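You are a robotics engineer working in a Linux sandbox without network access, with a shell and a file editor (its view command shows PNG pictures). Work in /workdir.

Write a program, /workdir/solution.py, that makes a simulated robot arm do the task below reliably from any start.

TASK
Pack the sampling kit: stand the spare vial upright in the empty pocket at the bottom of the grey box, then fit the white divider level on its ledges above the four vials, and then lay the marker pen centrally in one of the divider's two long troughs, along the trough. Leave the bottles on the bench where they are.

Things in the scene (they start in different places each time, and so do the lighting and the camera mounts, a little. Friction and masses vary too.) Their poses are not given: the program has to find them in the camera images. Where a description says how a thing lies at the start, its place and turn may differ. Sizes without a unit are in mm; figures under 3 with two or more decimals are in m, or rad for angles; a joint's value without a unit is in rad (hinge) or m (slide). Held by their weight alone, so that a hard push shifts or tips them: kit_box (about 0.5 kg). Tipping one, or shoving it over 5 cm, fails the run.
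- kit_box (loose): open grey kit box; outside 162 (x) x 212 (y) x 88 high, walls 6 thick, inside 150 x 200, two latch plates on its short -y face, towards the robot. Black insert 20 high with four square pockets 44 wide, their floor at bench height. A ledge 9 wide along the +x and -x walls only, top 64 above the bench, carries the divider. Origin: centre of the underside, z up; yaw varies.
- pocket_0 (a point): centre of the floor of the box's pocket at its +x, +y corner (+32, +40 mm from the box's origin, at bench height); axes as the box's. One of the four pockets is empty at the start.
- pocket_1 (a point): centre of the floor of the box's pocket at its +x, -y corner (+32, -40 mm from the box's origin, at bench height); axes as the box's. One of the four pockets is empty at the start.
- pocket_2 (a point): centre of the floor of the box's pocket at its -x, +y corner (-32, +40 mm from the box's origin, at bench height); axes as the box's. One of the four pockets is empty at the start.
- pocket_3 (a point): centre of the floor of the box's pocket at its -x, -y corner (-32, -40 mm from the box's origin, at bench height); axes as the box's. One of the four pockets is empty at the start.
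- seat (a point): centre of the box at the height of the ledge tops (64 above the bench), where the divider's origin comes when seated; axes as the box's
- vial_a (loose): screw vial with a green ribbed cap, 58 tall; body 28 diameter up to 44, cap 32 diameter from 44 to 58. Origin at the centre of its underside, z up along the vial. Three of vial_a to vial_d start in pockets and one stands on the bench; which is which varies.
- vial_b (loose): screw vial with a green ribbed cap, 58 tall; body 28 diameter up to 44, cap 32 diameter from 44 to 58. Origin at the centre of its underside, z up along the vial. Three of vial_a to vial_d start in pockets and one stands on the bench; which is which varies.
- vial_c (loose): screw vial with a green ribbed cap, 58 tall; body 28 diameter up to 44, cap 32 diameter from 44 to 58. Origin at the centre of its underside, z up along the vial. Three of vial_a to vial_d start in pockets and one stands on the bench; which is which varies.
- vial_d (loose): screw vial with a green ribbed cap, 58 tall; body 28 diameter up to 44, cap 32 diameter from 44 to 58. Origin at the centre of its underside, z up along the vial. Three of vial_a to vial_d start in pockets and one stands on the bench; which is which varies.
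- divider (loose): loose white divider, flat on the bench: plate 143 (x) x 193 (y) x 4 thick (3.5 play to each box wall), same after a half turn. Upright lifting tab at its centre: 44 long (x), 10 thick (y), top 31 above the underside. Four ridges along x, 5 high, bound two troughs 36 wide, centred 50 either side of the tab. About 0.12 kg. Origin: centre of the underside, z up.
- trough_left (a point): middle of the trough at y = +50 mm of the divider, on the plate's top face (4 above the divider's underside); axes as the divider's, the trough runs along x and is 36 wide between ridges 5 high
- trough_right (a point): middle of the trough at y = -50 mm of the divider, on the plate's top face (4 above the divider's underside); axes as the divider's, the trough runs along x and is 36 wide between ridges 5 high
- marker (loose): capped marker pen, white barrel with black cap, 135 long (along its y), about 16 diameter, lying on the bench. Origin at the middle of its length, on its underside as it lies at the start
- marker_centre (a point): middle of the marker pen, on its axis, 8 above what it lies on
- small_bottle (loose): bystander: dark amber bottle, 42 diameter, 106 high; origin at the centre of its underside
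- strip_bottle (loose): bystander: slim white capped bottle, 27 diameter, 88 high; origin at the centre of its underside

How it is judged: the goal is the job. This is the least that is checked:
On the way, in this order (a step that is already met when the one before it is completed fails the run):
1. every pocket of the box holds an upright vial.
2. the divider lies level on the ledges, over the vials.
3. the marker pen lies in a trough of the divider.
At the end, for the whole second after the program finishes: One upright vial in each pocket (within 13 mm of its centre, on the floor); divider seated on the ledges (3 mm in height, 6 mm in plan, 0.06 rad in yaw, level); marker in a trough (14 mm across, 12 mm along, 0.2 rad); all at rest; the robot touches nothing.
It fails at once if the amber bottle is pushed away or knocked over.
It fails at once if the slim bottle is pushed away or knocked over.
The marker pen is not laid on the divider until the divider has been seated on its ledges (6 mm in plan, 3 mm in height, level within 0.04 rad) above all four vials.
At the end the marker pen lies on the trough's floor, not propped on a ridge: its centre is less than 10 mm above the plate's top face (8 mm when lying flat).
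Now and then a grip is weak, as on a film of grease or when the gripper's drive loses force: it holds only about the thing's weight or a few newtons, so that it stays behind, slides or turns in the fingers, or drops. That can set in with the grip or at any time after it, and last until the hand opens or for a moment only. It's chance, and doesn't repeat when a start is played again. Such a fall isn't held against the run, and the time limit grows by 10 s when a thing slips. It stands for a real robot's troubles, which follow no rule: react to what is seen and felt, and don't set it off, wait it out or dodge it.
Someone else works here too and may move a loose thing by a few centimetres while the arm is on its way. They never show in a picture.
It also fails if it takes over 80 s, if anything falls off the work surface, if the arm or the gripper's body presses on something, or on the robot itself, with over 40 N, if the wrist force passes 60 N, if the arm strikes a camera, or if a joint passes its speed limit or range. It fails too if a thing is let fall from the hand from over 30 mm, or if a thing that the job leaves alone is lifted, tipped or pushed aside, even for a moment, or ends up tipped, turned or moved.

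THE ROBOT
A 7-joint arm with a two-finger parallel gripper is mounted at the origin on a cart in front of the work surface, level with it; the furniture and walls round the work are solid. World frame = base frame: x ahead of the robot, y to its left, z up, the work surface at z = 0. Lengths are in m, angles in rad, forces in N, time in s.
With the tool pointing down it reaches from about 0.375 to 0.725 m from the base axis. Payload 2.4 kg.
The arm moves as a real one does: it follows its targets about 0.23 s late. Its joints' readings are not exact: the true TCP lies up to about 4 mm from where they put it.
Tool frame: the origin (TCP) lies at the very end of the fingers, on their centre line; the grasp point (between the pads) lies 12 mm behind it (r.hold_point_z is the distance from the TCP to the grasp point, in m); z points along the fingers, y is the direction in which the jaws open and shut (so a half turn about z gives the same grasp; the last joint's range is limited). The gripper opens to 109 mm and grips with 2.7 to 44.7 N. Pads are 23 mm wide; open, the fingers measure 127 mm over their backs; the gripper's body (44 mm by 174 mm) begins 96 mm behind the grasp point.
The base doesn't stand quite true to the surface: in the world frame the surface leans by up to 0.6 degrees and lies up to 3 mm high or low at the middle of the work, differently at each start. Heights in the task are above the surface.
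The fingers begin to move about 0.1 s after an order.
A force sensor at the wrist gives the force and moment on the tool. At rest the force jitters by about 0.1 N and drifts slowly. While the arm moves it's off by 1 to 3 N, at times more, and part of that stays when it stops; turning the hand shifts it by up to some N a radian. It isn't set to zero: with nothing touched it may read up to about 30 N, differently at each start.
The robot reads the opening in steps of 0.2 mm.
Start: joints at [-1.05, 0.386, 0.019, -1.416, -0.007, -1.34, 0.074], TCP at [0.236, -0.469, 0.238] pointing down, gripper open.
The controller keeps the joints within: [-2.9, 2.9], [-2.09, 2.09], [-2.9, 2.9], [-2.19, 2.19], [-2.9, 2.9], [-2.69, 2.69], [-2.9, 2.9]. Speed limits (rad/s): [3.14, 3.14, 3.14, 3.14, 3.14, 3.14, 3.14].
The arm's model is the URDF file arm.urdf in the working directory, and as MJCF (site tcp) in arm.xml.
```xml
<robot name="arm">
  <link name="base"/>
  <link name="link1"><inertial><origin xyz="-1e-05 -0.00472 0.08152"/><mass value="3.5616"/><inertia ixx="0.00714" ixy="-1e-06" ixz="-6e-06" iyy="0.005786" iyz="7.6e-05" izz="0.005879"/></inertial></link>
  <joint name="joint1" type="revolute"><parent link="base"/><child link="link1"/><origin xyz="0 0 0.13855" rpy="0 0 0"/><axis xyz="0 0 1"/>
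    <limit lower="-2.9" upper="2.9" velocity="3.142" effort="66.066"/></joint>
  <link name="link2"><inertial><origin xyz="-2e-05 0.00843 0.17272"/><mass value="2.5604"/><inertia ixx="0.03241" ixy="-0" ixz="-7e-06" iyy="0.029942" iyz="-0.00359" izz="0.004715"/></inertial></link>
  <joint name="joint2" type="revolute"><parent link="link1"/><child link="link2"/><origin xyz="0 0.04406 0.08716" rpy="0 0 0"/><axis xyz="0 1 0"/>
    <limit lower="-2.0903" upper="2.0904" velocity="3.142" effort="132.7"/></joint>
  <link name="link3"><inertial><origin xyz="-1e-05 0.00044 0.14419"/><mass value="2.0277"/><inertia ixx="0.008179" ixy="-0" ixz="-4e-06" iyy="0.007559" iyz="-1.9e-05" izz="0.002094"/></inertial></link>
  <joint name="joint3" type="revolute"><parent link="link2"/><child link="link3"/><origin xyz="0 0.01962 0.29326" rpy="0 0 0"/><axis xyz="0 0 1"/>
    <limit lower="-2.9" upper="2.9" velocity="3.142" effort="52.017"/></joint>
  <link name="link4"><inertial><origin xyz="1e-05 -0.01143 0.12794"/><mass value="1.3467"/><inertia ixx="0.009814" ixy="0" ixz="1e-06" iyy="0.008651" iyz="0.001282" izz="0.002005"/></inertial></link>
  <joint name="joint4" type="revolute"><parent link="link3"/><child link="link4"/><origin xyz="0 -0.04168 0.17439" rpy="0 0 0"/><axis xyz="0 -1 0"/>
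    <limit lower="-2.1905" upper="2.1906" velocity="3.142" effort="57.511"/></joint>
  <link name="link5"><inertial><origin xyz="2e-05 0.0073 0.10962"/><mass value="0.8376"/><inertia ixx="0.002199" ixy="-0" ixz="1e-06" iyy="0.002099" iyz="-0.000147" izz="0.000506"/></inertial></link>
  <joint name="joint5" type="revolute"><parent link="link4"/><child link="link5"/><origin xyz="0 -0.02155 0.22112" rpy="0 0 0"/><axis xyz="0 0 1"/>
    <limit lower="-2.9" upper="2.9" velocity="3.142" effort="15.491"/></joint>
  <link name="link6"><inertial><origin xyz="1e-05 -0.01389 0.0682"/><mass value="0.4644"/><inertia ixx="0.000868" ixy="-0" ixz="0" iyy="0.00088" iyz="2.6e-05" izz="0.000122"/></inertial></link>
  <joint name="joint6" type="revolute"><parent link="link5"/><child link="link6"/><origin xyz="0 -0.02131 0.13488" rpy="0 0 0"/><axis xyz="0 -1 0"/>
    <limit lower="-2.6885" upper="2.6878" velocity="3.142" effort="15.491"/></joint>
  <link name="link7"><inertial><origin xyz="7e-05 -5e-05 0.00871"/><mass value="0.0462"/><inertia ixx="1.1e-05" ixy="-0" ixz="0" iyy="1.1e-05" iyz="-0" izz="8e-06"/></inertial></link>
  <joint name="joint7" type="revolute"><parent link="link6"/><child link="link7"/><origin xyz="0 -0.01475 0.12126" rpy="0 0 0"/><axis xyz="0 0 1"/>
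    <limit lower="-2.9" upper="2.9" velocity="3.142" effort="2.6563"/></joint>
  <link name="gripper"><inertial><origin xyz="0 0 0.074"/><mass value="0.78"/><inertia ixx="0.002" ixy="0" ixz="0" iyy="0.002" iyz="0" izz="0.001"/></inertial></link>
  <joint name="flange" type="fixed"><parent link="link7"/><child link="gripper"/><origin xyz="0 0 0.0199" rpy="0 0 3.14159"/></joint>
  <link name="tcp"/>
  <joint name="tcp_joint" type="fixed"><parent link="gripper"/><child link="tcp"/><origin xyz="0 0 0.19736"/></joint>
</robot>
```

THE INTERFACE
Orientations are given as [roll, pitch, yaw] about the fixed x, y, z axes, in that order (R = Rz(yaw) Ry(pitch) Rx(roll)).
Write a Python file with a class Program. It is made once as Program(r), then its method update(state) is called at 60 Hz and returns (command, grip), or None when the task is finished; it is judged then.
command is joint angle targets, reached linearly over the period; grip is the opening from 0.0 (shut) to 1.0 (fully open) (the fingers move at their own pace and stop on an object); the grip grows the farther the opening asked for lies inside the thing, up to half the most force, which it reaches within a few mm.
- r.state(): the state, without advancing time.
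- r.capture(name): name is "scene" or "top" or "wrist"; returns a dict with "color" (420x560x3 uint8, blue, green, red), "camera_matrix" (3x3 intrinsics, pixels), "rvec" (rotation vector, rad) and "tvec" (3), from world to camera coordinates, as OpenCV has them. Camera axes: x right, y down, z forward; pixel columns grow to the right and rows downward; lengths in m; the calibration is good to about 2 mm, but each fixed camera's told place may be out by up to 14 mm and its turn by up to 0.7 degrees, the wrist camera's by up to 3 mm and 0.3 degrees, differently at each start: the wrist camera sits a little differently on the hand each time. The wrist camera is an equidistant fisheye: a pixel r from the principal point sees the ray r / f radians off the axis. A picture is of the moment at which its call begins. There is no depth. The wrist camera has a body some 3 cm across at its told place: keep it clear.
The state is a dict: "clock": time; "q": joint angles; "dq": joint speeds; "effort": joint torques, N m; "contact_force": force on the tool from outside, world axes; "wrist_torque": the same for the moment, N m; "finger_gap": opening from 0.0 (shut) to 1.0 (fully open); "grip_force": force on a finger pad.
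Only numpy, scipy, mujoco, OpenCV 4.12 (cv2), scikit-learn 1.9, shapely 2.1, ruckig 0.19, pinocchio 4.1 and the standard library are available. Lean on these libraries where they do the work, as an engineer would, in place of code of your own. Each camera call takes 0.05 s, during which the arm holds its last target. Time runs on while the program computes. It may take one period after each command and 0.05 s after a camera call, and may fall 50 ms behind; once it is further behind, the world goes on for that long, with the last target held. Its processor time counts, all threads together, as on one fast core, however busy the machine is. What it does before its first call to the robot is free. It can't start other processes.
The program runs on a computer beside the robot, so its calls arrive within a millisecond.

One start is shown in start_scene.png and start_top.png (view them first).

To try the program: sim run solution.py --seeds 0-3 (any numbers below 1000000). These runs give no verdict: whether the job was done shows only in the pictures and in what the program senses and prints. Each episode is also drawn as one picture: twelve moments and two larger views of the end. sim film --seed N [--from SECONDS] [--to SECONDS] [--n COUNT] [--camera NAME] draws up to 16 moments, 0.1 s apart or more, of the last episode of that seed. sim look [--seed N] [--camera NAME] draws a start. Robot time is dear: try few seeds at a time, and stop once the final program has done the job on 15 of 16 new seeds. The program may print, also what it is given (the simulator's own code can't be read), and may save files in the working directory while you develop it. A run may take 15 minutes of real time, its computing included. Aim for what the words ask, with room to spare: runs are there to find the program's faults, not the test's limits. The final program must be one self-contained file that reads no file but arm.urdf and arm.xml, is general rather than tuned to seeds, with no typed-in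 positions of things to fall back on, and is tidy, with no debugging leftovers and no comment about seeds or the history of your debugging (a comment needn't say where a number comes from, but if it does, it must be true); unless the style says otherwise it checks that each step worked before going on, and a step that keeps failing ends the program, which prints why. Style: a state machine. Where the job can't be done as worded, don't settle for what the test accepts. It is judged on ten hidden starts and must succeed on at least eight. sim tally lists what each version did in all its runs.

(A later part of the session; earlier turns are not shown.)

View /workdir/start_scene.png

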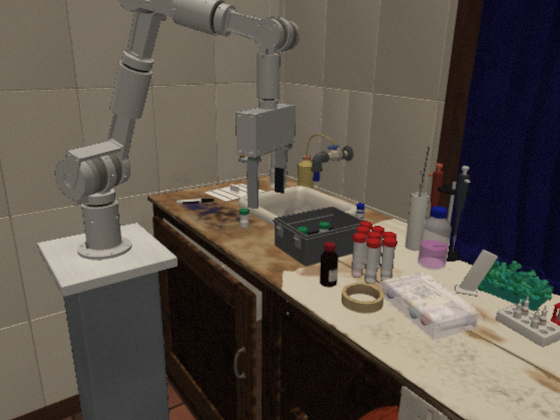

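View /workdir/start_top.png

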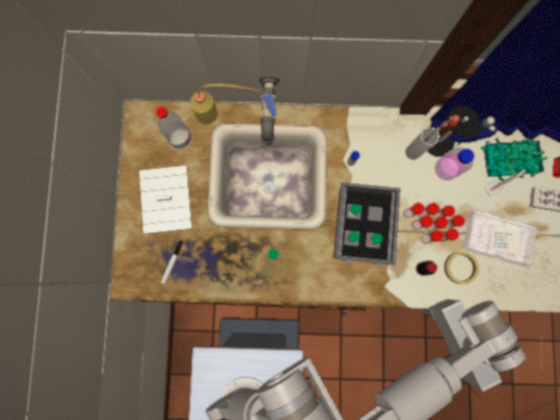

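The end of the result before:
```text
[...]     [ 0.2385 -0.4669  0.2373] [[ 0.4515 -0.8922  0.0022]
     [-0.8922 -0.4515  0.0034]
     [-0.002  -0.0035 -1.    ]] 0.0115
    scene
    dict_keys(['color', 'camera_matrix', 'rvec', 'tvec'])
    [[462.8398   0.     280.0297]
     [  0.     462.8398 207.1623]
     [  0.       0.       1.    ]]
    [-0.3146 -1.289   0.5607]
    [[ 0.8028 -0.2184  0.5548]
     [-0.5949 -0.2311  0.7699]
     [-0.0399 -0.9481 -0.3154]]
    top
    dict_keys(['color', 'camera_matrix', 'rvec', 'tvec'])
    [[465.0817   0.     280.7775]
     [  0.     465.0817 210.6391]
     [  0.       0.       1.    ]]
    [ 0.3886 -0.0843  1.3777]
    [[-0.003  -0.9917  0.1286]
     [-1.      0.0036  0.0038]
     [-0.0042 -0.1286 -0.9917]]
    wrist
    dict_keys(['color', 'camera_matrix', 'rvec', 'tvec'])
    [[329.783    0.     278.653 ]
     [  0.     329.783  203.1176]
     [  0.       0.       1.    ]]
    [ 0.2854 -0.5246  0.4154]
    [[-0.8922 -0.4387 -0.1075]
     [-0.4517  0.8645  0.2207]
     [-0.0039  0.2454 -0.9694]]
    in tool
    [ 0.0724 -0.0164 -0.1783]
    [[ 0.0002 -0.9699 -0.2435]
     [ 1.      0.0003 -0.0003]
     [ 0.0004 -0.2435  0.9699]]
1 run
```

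```bash
cd /workdir; cat > dev/probe1.py <<'E'
import numpy as np, cv2, mujoco, pickle, time
from scipy.spatial.transform import Rotation as Rot
np.set_printoptions(precision=4,suppress=True)
def down(y): 
    c,s=np.cos(y),np.sin(y); return np.array([[c,s,0],[s,-c,0],[0,0,-1.]])
class Program:
    def __init__(s,r):
        s.m=mujoco.MjModel.from_xml_path('arm.xml'); s.d=mujoco.MjData(s.m)
        s.r=r; s.st=r.state(); s.q=s.st['q'].copy(); s.g=s.run(); s.log=[]; s.caps=[]
    def fk(s,q):
        s.d.qpos[:]=q; mujoco.mj_kinematics(s.m,s.d); return s.d.site_xpos[0].copy(), s.d.site_xmat[0].reshape(3,3).copy()
    def ik(s,p,R):
        q=s.q.copy(); J=np.zeros((7,7))
        for i in range(4):
            a,B=s.fk(q); mujoco.mj_comPos(s.m,s.d); mujoco.mj_jacSite(s.m,s.d,J[:3],J[3:6],0); J[6,2]=1
            e=np.r_[p-a,Rot.from_matrix(R@B.T).as_rotvec(),0]
            q+=np.linalg.solve(J.T@J+1e-5*np.eye(7),J.T@e)
        return q
    def move(s,p,y,T):
        p0,R0=s.fk(s.q); y0=np.arctan2(R0[1,0],R0[0,0]); n=int(T*60)
        for i in range(1,n+1):
            u=i/n; u=u**3*(10-15*u+6*u*u)
            s.q=s.ik(p0+(np.array(p)-p0)*u,down(y0+(y-y0)*u)); yield
        for i in range(36): yield
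    def cap(s,n):
        c=s.r.capture(n); c['q']=s.st['q']; c['name']=n; c['tool']=s.fk(s.st['q']); s.caps.append(c)
    def run(s):
        s.cap('top'); s.cap('scene')
        for p,y,T in [((.5,-.3,.2),-1.57,1.3),((.5,-.3,.13),-1.57,.6),((.44,0,.15),-1.57,1.2),((.44,0,.08),-1.57,.6),((.58,.28,.12),-1.57,1.3),((.42,.26,.1),-1.57,1.)]:
            yield from s.move(p,y,T); s.cap('wrist')
        s.cap('top'); s.cap('scene')
        pickle.dump((s.caps,s.log),open('data/p1_%d.pkl'%int(abs(s.caps[0]['tvec'][0])*1e6),'wb'))
    def update(s,st):
        s.st=st; s.log.append((dict(st),s.q.copy()))
        try: next(s.g)
        except StopIteration: return None
        return s.q,0.6
E
sim run dev/probe1.py --seeds 0-1; sim run dev/probe1.py --seeds 6; ls -tr data; python3 -c "
import pickle,glob,cv2,numpy as np,os
for k,f in enumerate(sorted(glob.glob('data/p1_*'),key=os.path.getmtime)):
    caps,log=pickle.load(open(f,'rb'))
    ims=[c['color'] for c in caps[1:]]
    cv2.imwrite(f'/tmp/m{k}.png',np.vstack([np.hstack(ims[i:i+3]) for i in range(0,9,3)]))"
```

View /tmp/m0.png

View /tmp/m2.png

```text
seed 0: ran (11.4 s)
  peaks (forces smoothed over 0.04 s; joint_speed as a share of its limit): {'wrist_N': 1.26, 'joint_speed': 0.44}
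seed 1: ran (11.4 s)
  peaks (forces smoothed over 0.04 s; joint_speed as a share of its limit): {'wrist_N': 1.24, 'joint_speed': 0.45}
seed 0 drawn, picture: /workdir/pics/film_3_0.png
seed 1 drawn, picture: /workdir/pics/film_3_1.png
2 run
seed 6: ran (11.4 s)
  peaks (forces smoothed over 0.04 s; joint_speed as a share of its limit): {'wrist_N': 1.33, 'joint_speed': 0.44}
seed 6 drawn, picture: /workdir/pics/film_4_6.png
1 run
p1_77296.pkl
p1_76222.pkl
p1_117595.pkl
```

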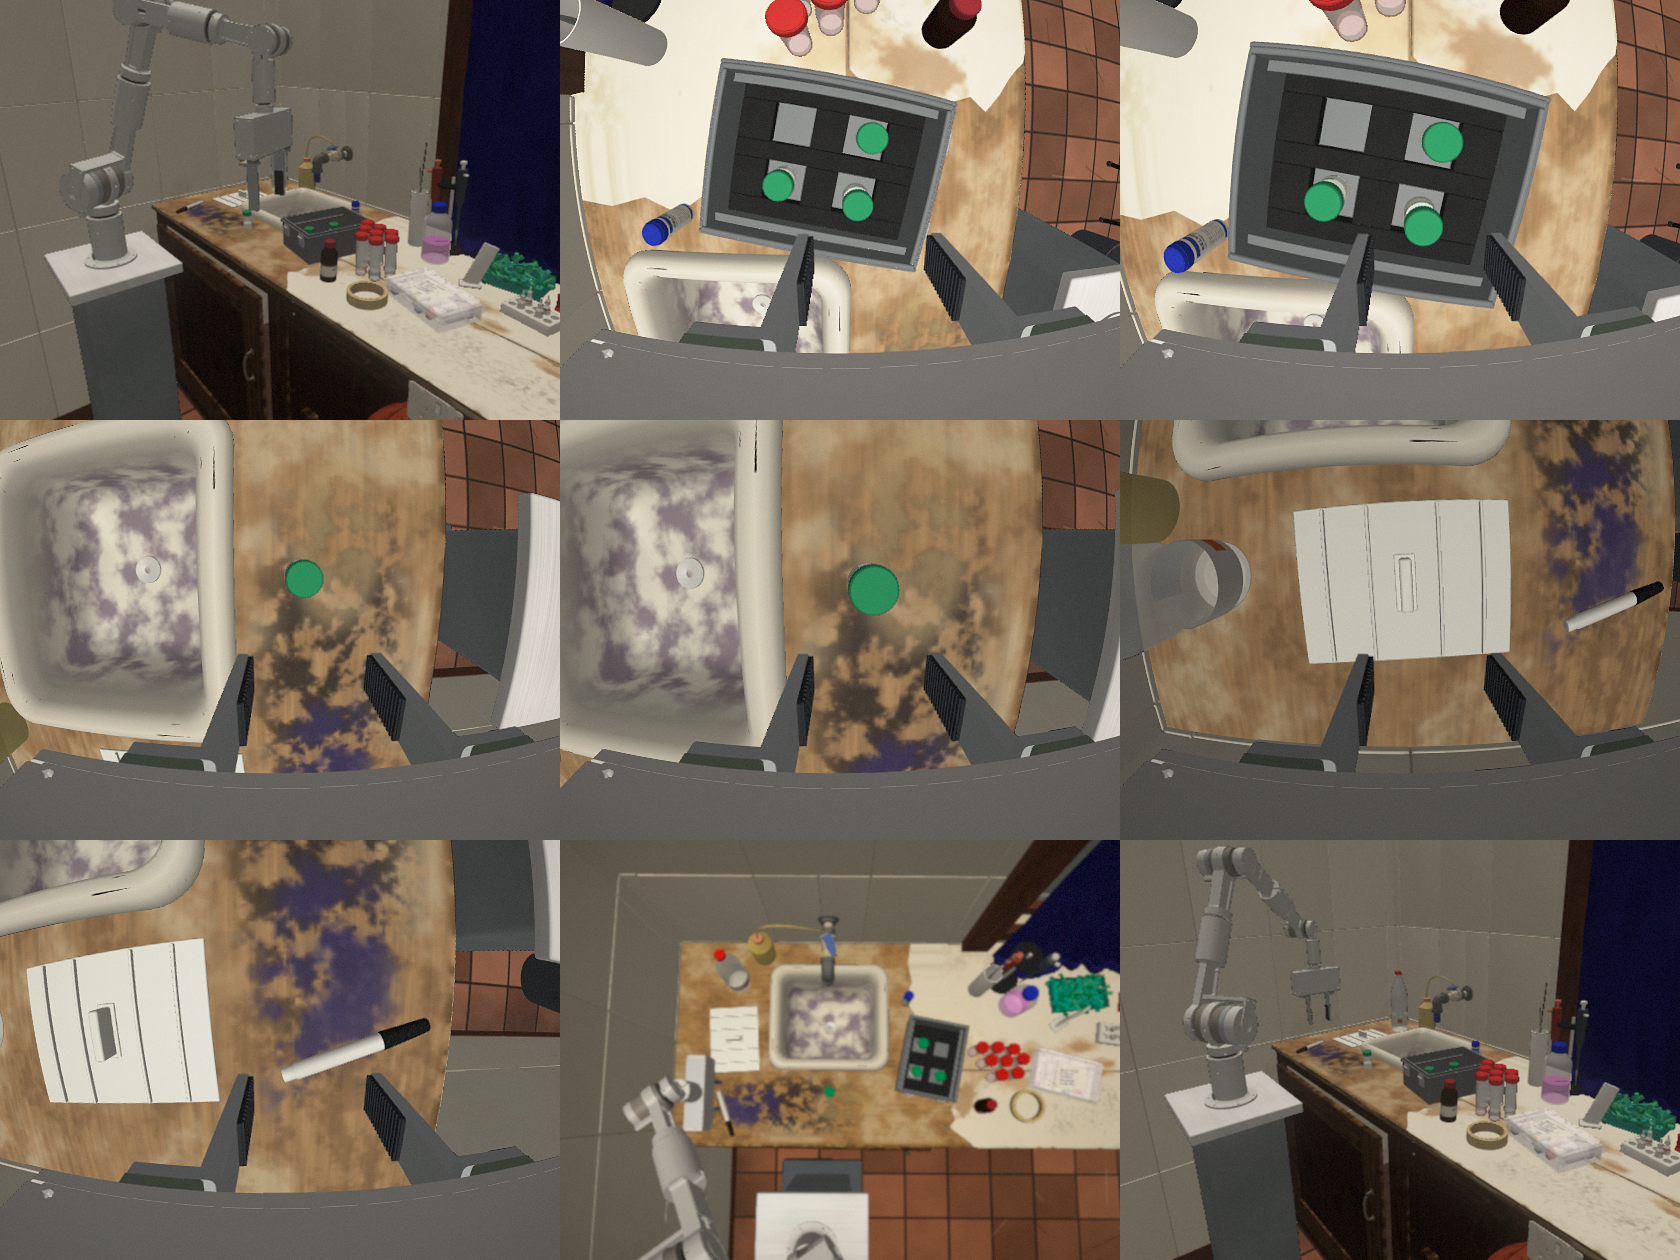

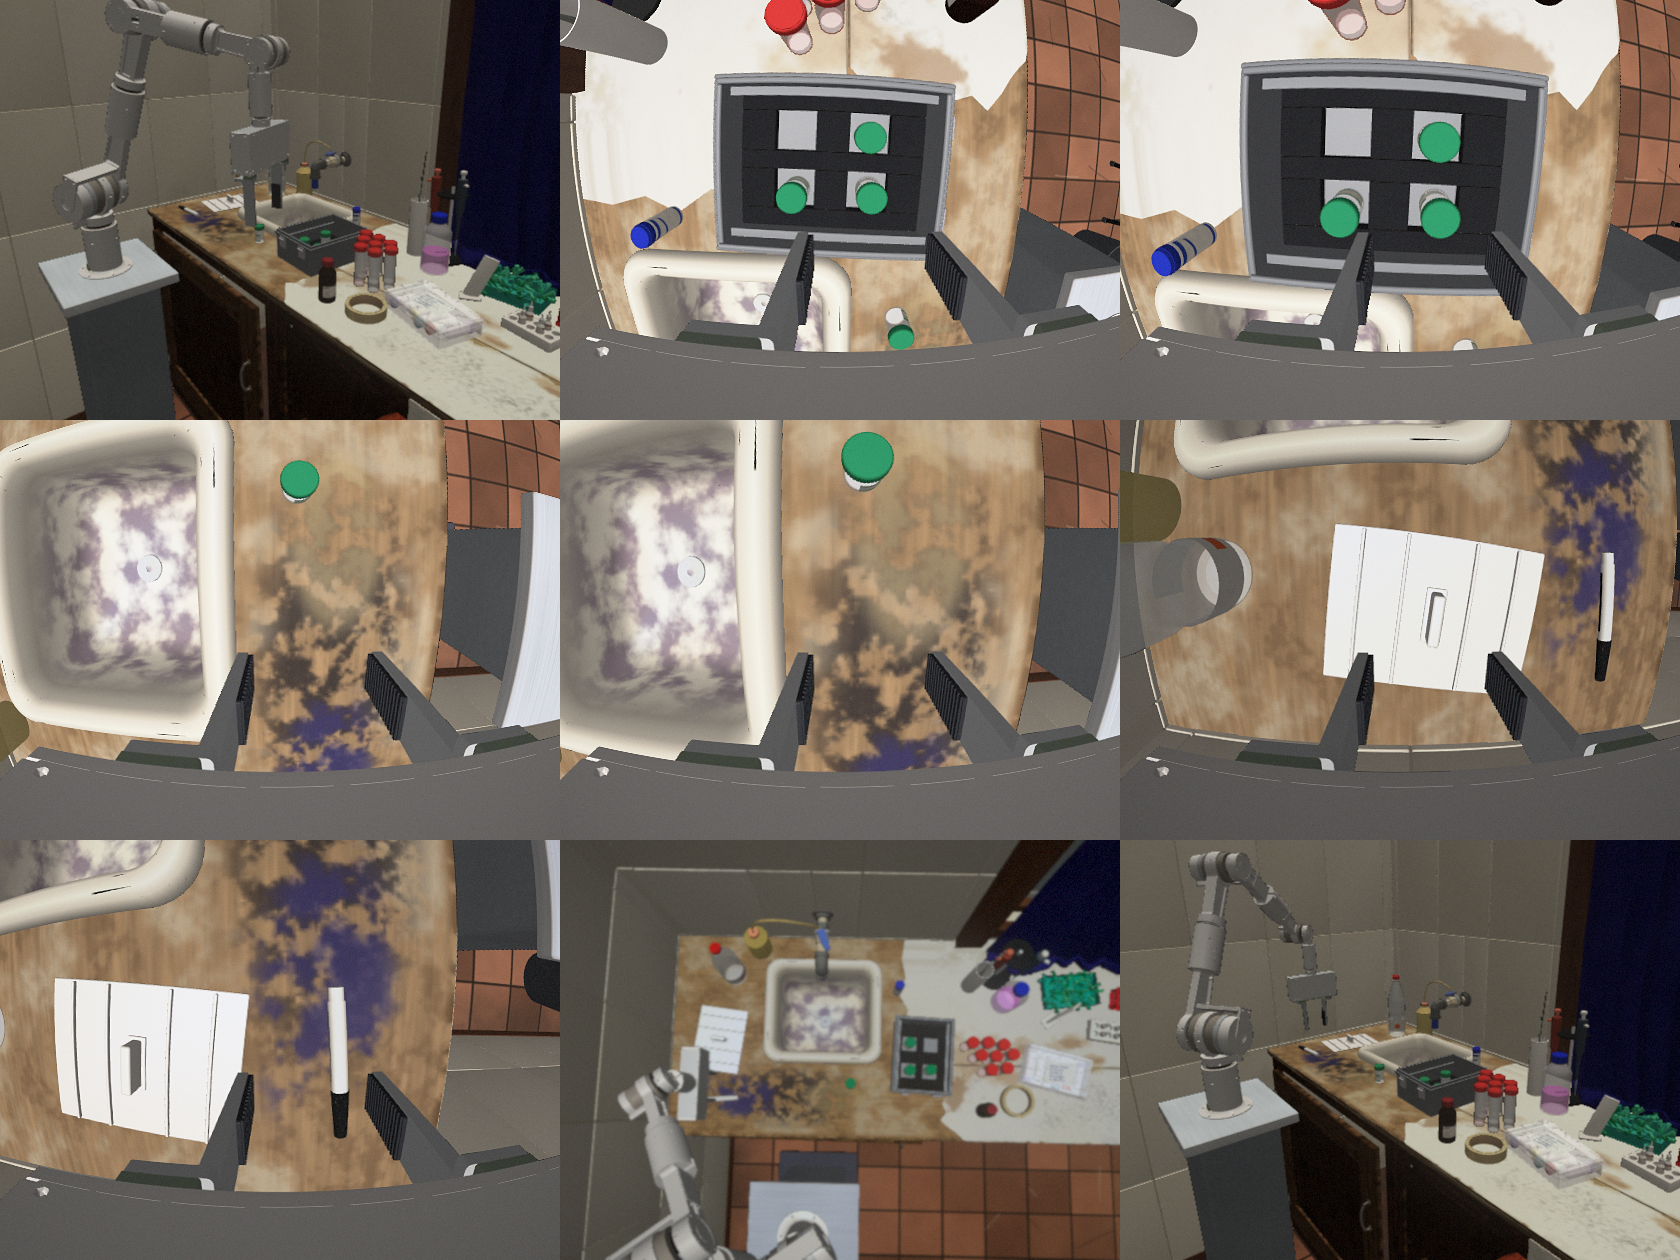

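```bash
cd /workdir; cat > dev/a1.py <<'E'
import pickle,glob,cv2,numpy as np,os,mujoco
np.set_printoptions(precision=2,suppress=True,linewidth=150)
m=mujoco.MjModel.from_xml_path('arm.xml'); d=mujoco.MjData(m)
def fk(q):
    d.qpos[:]=q; mujoco.mj_kinematics(m,d); return d.site_xpos[0].copy(), d.site_xmat[0].reshape(3,3).copy()
fs=sorted(glob.glob('data/p1_*'),key=os.path.getmtime)
caps,log=pickle.load(open(fs[0],'rb'))
for st,q in log[:320:6]:
    print('%.2f'%st['clock'],fk(q)[0]*1e3,(fk(st['q'])[0]-fk(q)[0])*1e3,st['contact_force'],st['wrist_torque'],'%.3f'%st['finger_gap'], '%.3f'%np.abs(st['dq']).max())
for f in fs:
  caps,log=pickle.load(open(f,'rb'))
  for c in caps:
    if c['name']=='wrist':
        Rc=cv2.Rodrigues(np.array(c['rvec']))[0]; C=-Rc.T@np.array(c['tvec']); p,R=c['tool']
        print(R.T@(C-p)*1e3, cv2.Rodrigues(R.T@Rc.T)[0].ravel()*57.3, c['camera_matrix'][[0,0,1],[0,2,2]])
cv2.imwrite('/tmp/a.png',np.vstack([cv2.resize(caps[3]['color'][30:330,60:500],None,fx=3.5,fy=3.5,interpolation=cv2.INTER_CUBIC),cv2.resize(caps[7]['color'][120:330,20:460],None,fx=3.5,fy=3.5,interpolation=cv2.INTER_CUBIC)]))
E
python3 dev/a1.py
```

View /tmp/a.png

```text
0.00 [ 238.48 -466.89  237.25] [0. 0. 0.] [  4.23   8.2  -13.73] [ 0.25 -0.02  0.06] 0.999 0.002
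0.20 [ 239.53 -466.22  237.1 ] [-1.08 -0.66  0.17] [  3.93   8.17 -14.03] [ 0.27 -0.    0.07] 0.999 0.008
0.30 [ 245.94 -462.13  236.19] [-7.34 -4.83  1.29] [  4.01   8.08 -13.7 ] [ 0.24 -0.02  0.07] 0.917 0.054
0.40 [ 260.52 -452.83  234.11] [-21.31 -13.48   2.88] [  4.01   8.17 -13.46] [ 0.24 -0.01  0.07] 0.788 0.151
0.50 [ 283.83 -437.95  230.79] [-40.19 -24.79   5.34] [  2.91   7.45 -13.37] [0.19 0.11 0.06] 0.654 0.432
0.60 [ 314.64 -418.29  226.4 ] [-56.29 -34.67   7.57] [  3.     7.54 -13.66] [0.22 0.04 0.06] 0.607 0.718
0.70 [ 350.45 -395.43  221.3 ] [-69.04 -43.77  10.32] [  2.84   7.66 -13.81] [0.22 0.05 0.06] 0.602 1.021
0.80 [ 388.02 -371.46  215.95] [-77.44 -50.03  13.01] [  3.31   7.96 -13.74] [0.25 0.03 0.08] 0.600 1.262
0.90 [ 423.84 -348.6   210.85] [-80.35 -51.33  12.49] [  3.72   7.46 -14.11] [ 0.27 -0.01  0.08] 0.600 1.376
1.00 [ 454.65 -328.94  206.46] [-75.94 -48.42  11.73] [  4.69   8.22 -14.45] [ 0.26 -0.02  0.08] 0.600 1.381
1.10 [ 477.96 -314.07  203.14] [-63.1  -40.92  10.22] [  4.68   7.99 -14.09] [ 0.3  -0.03  0.06] 0.600 1.192
1.20 [ 492.54 -304.76  201.06] [-46.25 -29.54   7.96] [  5.74   9.   -14.24] [ 0.33 -0.05  0.1 ] 0.600 1.014
1.30 [ 498.94 -300.67  200.15] [-29.25 -17.72   5.38] [  4.64   8.24 -14.04] [ 0.34 -0.07  0.09] 0.600 0.687
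1.40 [ 500. -300.  200.] [-14.52  -7.45   3.14] [  5.45   9.15 -14.27] [ 0.34 -0.08  0.09] 0.600 0.455
1.50 [ 500. -300.  200.] [-5.98 -1.5   1.88] [  5.17   8.68 -13.93] [ 0.34 -0.06  0.09] 0.600 0.216
1.60 [ 500. -300.  200.] [-2.19  0.39  1.21] [  4.92   8.47 -13.96] [ 0.32 -0.05  0.07] 0.600 0.092
1.70 [ 500. -300.  200.] [-0.7   0.72  0.71] [  5.02   7.98 -13.96] [ 0.31 -0.03  0.08] 0.600 0.036
1.80 [ 500. -300.  200.] [-0.33  0.36  0.36] [  4.93   8.03 -13.92] [ 0.31 -0.05  0.08] 0.600 0.013
1.90 [ 500. -300.  200.] [-0.24  0.04  0.19] [  5.04   8.18 -13.91] [ 0.3  -0.04  0.11] 0.600 0.007
2.00 [ 500. -300.  200.] [-0.17 -0.1   0.09] [  4.93   7.84 -13.74] [ 0.32 -0.05  0.09] 0.600 0.003
2.15 [ 500.   -300.    197.52] [-0.08 -0.06  2.5 ] [  4.92   8.12 -14.12] [ 0.32 -0.04  0.1 ] 0.600 0.002
2.25 [ 500.   -300.    185.31] [-0.09 -0.08 14.48] [  4.77   8.19 -13.86] [ 0.31 -0.05  0.08] 0.600 0.011
2.35 [ 500. -300.  165.] [ 0.45 -0.45 31.13] [  4.98   7.81 -13.13] [ 0.32 -0.02  0.1 ] 0.600 0.230
2.45 [ 500.   -300.    144.69] [ 0.93 -0.55 39.51] [  4.76   8.43 -13.54] [ 0.33 -0.04  0.06] 0.600 0.363
2.55 [ 500.   -300.    132.48] [ 0.79 -0.37 34.77] [  4.79   7.9  -13.86] [ 0.3  -0.06  0.09] 0.600 0.418
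2.65 [ 500. -300.  130.] [ 0.58 -0.23 20.51] [  5.22   7.94 -14.24] [ 0.31 -0.04  0.09] 0.600 0.344
2.75 [ 500. -300.  130.] [ 0.37 -0.08  9.2 ] [  4.87   8.29 -14.65] [ 0.31 -0.03  0.08] 0.600 0.194
2.85 [ 500. -300.  130.] [ 0.28 -0.09  3.89] [  4.78   7.64 -13.91] [ 0.29 -0.01  0.07] 0.600 0.089
2.95 [ 500. -300.  130.] [ 0.28 -0.05  1.75] [  4.98   8.02 -13.83] [ 0.32 -0.05  0.09] 0.600 0.038
3.05 [ 500. -300.  130.] [ 0.24 -0.02  0.86] [  5.04   7.89 -13.81] [ 0.31 -0.05  0.08] 0.600 0.014
3.15 [ 500. -300.  130.] [ 0.18 -0.01  0.48] [  5.13   7.94 -14.16] [ 0.31 -0.02  0.09] 0.600 0.006
3.25 [ 500. -300.  130.] [0.16 0.06 0.23] [  5.09   7.87 -13.71] [ 0.32 -0.05  0.09] 0.600 0.003
3.40 [ 499.69 -298.47  130.1 ] [ 0.41 -1.47  0.01] [  5.01   7.94 -13.77] [ 0.31 -0.04  0.08] 0.600 0.001
3.50 [ 497.87 -289.35  130.71] [  2.08 -10.48  -0.92] [  5.04   8.   -13.65] [ 0.3  -0.03  0.1 ] 0.600 0.031
3.60 [ 493.79 -268.95  132.07] [  4.61 -29.36  -3.99] [  4.74   7.89 -14.55] [ 0.29 -0.05  0.09] 0.600 0.148
3.70 [ 487.41 -237.04  134.2 ] [  7.29 -53.47  -5.47] [  4.62   6.34 -13.72] [ 0.2  -0.01  0.09] 0.600 0.314
3.80 [ 479.2  -196.01  136.93] [ 13.11 -73.73  -6.49] [  5.31   6.86 -13.54] [ 0.25 -0.05  0.07] 0.600 0.498
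3.90 [ 470. -150.  140.] [ 17.42 -90.06  -7.15] [  5.2    6.66 -14.69] [ 0.26 -0.07  0.09] 0.600 0.625
4.00 [ 460.8  -103.99  143.07] [ 20.3  -97.75  -7.32] [  4.16   8.   -14.09] [ 0.27 -0.04  0.09] 0.600 0.713
4.10 [452.59 -62.96 145.8 ] [ 21.04 -95.42  -6.83] [  5.2    7.15 -13.75] [ 0.3  -0.04  0.08] 0.600 0.819
4.20 [446.21 -31.05 147.93] [ 19.68 -82.16  -5.87] [  5.48   7.02 -13.01] [ 0.29 -0.03  0.08] 0.600 0.919
4.30 [442.13 -10.65 149.29] [ 15.74 -62.04  -4.54] [  5.08   7.95 -13.25] [ 0.33 -0.04  0.08] 0.600 0.790
4.40 [440.31  -1.53 149.9 ] [  9.19 -39.73  -3.13] [  3.87   9.09 -13.69] [ 0.38 -0.01  0.09] 0.600 0.584
4.50 [440.  -0. 150.] [  4.45 -19.85  -1.82] [  4.84   8.75 -13.98] [ 0.37 -0.04  0.08] 0.600 0.370
4.60 [440.  -0. 150.] [ 1.5  -8.08 -1.09] [  5.01   8.76 -13.82] [ 0.35 -0.03  0.1 ] 0.600 0.192
4.70 [440.  -0. 150.] [ 0.42 -3.17 -0.65] [  4.63   8.13 -13.67] [ 0.34 -0.05  0.09] 0.600 0.082
4.80 [440.  -0. 150.] [ 0.03 -1.38 -0.4 ] [  4.89   8.02 -14.  ] [ 0.33 -0.03  0.08] 0.600 0.034
4.90 [440.  -0. 150.] [-0.07 -0.77 -0.24] [  4.96   7.99 -13.9 ] [ 0.32 -0.03  0.07] 0.600 0.013
5.00 [440.  -0. 150.] [-0.08 -0.54 -0.17] [  4.79   7.96 -13.76] [ 0.3  -0.04  0.1 ] 0.600 0.006
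5.10 [440.  -0. 150.] [-0.08 -0.41 -0.1 ] [  4.81   7.85 -13.98] [ 0.32 -0.04  0.09] 0.600 0.003
5.25 [440.     0.   147.52] [-0.03 -0.27  2.47] [  4.66   7.54 -13.84] [ 0.31 -0.03  0.09] 0.600 0.002
5.35 [440.    -0.   135.31] [ 0.1  -0.19 14.34] [  4.98   8.14 -13.27] [ 0.31 -0.03  0.07] 0.600 0.060
5.45 [440.  -0. 115.] [ 0.63 -0.03 31.2 ] [  4.73   7.88 -12.81] [ 0.31 -0.03  0.1 ] 0.600 0.228
5.55 [440.     0.    94.69] [ 0.73  0.15 39.92] [  4.88   8.12 -12.45] [ 0.32 -0.03  0.08] 0.600 0.403
[  72.35  -16.44 -178.25] [-11.05 -11.08  89.5 ] [329.78 278.65 203.12]
[  72.41  -16.42 -178.3 ] [-11.05 -11.09  89.5 ] [329.78 278.65 203.12]
[  72.37  -16.45 -178.28] [-11.05 -11.08  89.5 ] [329.78 278.65 203.12]
[  72.4   -16.46 -178.26] [-11.05 -11.08  89.5 ] [329.78 278.65 203.12]
[  72.4   -16.43 -178.25] [-11.05 -11.08  89.5 ] [329.78 278.65 203.12]
[  72.38  -16.45 -178.25] [-11.05 -11.08  89.5 ] [329.78 278.65 203.12]
[  72.38  -16.43 -178.26] [-11.05 -11.08  89.5 ] [329.78 278.65 203.12]
[  72.4   -16.43 -178.29] [-11.04 -11.08  89.5 ] [329.78 278.65 203.12]
[  72.36  -16.46 -178.28] [-11.05 -11.09  89.5 ] [329.78 278.65 203.12]
[  72.39  -16.43 -178.28] [-11.05 -11.09  89.51] [329.78 278.65 203.12]
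[  72.37  -16.44 -178.28] [-11.05 -11.09  89.5 ] [329.78 278.65 203.12]
[  72.36  -16.44 -178.27] [-11.05 -11.09  89.5 ] [329.78 278.65 203.12]
[  72.36  -16.45 -178.28] [-11.05 -11.08  89.5 ] [329.78 278.65 203.12]
[  72.39  -16.4  -178.25] [-11.05 -11.08  89.5 ] [329.78 278.65 203.12]
[  72.37  -16.43 -178.28] [-11.05 -11.08  89.5 ] [329.78 278.65 203.12]
[  72.34  -16.44 -178.25] [-11.05 -11.08  89.5 ] [329.78 278.65 203.12]
[  72.39  -16.44 -178.25] [-11.05 -11.08  89.5 ] [329.78 278.65 203.12]
[  72.38  -16.44 -178.26] [-11.05 -11.08  89.5 ] [329.78 278.65 203.12]
```

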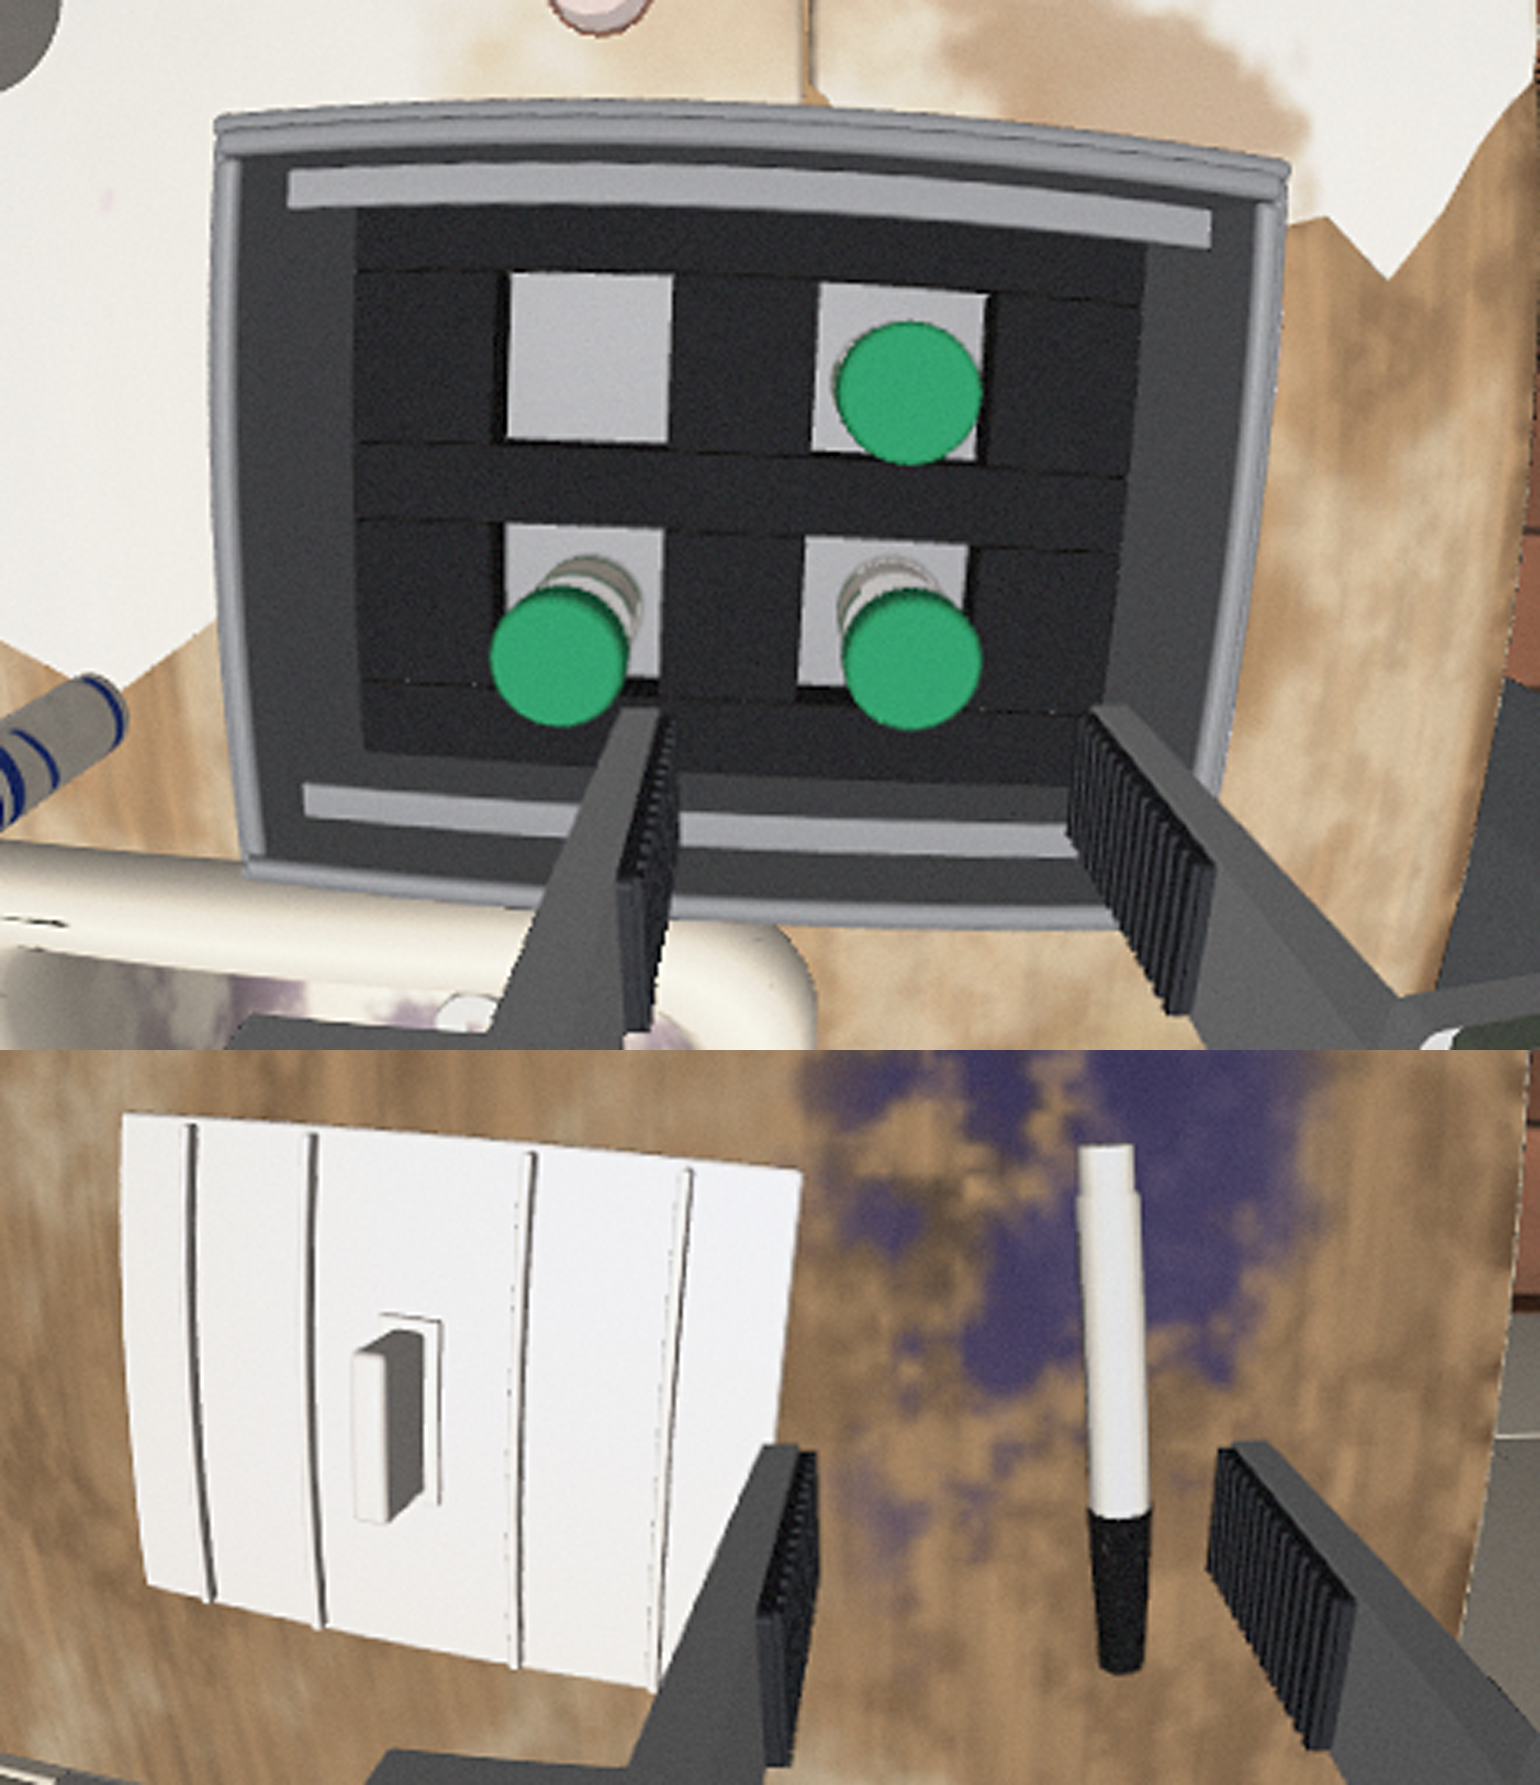

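```bash
cd /workdir; cat > dev/a2.py <<'E'
import pickle,glob,cv2,numpy as np,os
def proj(c,P):
    R=cv2.Rodrigues(np.array(c['rvec']))[0]; X=P@R.T+np.array(c['tvec']); K=c['camera_matrix']
    if c['name']=='wrist':
        r=np.hypot(X[...,0],X[...,1])+1e-12; s=np.arctan2(r,X[...,2])/r
    else: s=1/X[...,2]
    return X[...,:2]*s[...,None]*K[0,0]+K[:2,2]
def ortho(c,x0,x1,y0,y1,z,res,g=0.05):
    xs=np.arange(x1,x0,-res); ys=np.arange(y1,y0,-res)
    X,Y=np.meshgrid(xs,ys,indexing='ij'); uv=proj(c,np.dstack([X,Y,0*X+z])).astype(np.float32)
    im=cv2.remap(c['color'],uv[...,0],uv[...,1],cv2.INTER_CUBIC)
    for x in np.arange(x0,x1,g):
        i=int(round((x1-x)/res)); im[min(i,len(xs)-1),::4]=(0,255,255); cv2.putText(im,'%.2f'%x,(0,i),0,.4,(0,255,255))
    for y in np.arange(y0,y1,g):
        i=int(round((y1-y)/res)); im[::4,min(i,len(ys)-1)]=(0,255,255); cv2.putText(im,'%.2f'%y,(i,10),0,.4,(0,255,255))
    return im[:700,:700]
fs=sorted(glob.glob('data/p1_*'),key=os.path.getmtime)
caps,log=pickle.load(open(fs[2],'rb'))
a=ortho(caps[6],.25,.95,-.1,.6,0,.001); b=ortho(caps[8],.1,.8,-.1,.6,.44,.001)
c=ortho(caps[7],.32,.495,.2,.375,.008,.00025,.01); d=ortho(caps[0],.2,1.6,-.8,.6,0,.002,.1)
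cv2.imwrite('/tmp/a.png',np.vstack([np.hstack([a,b]),np.hstack([c,d])]))
E
python3 dev/a2.py
```

View /tmp/a.png

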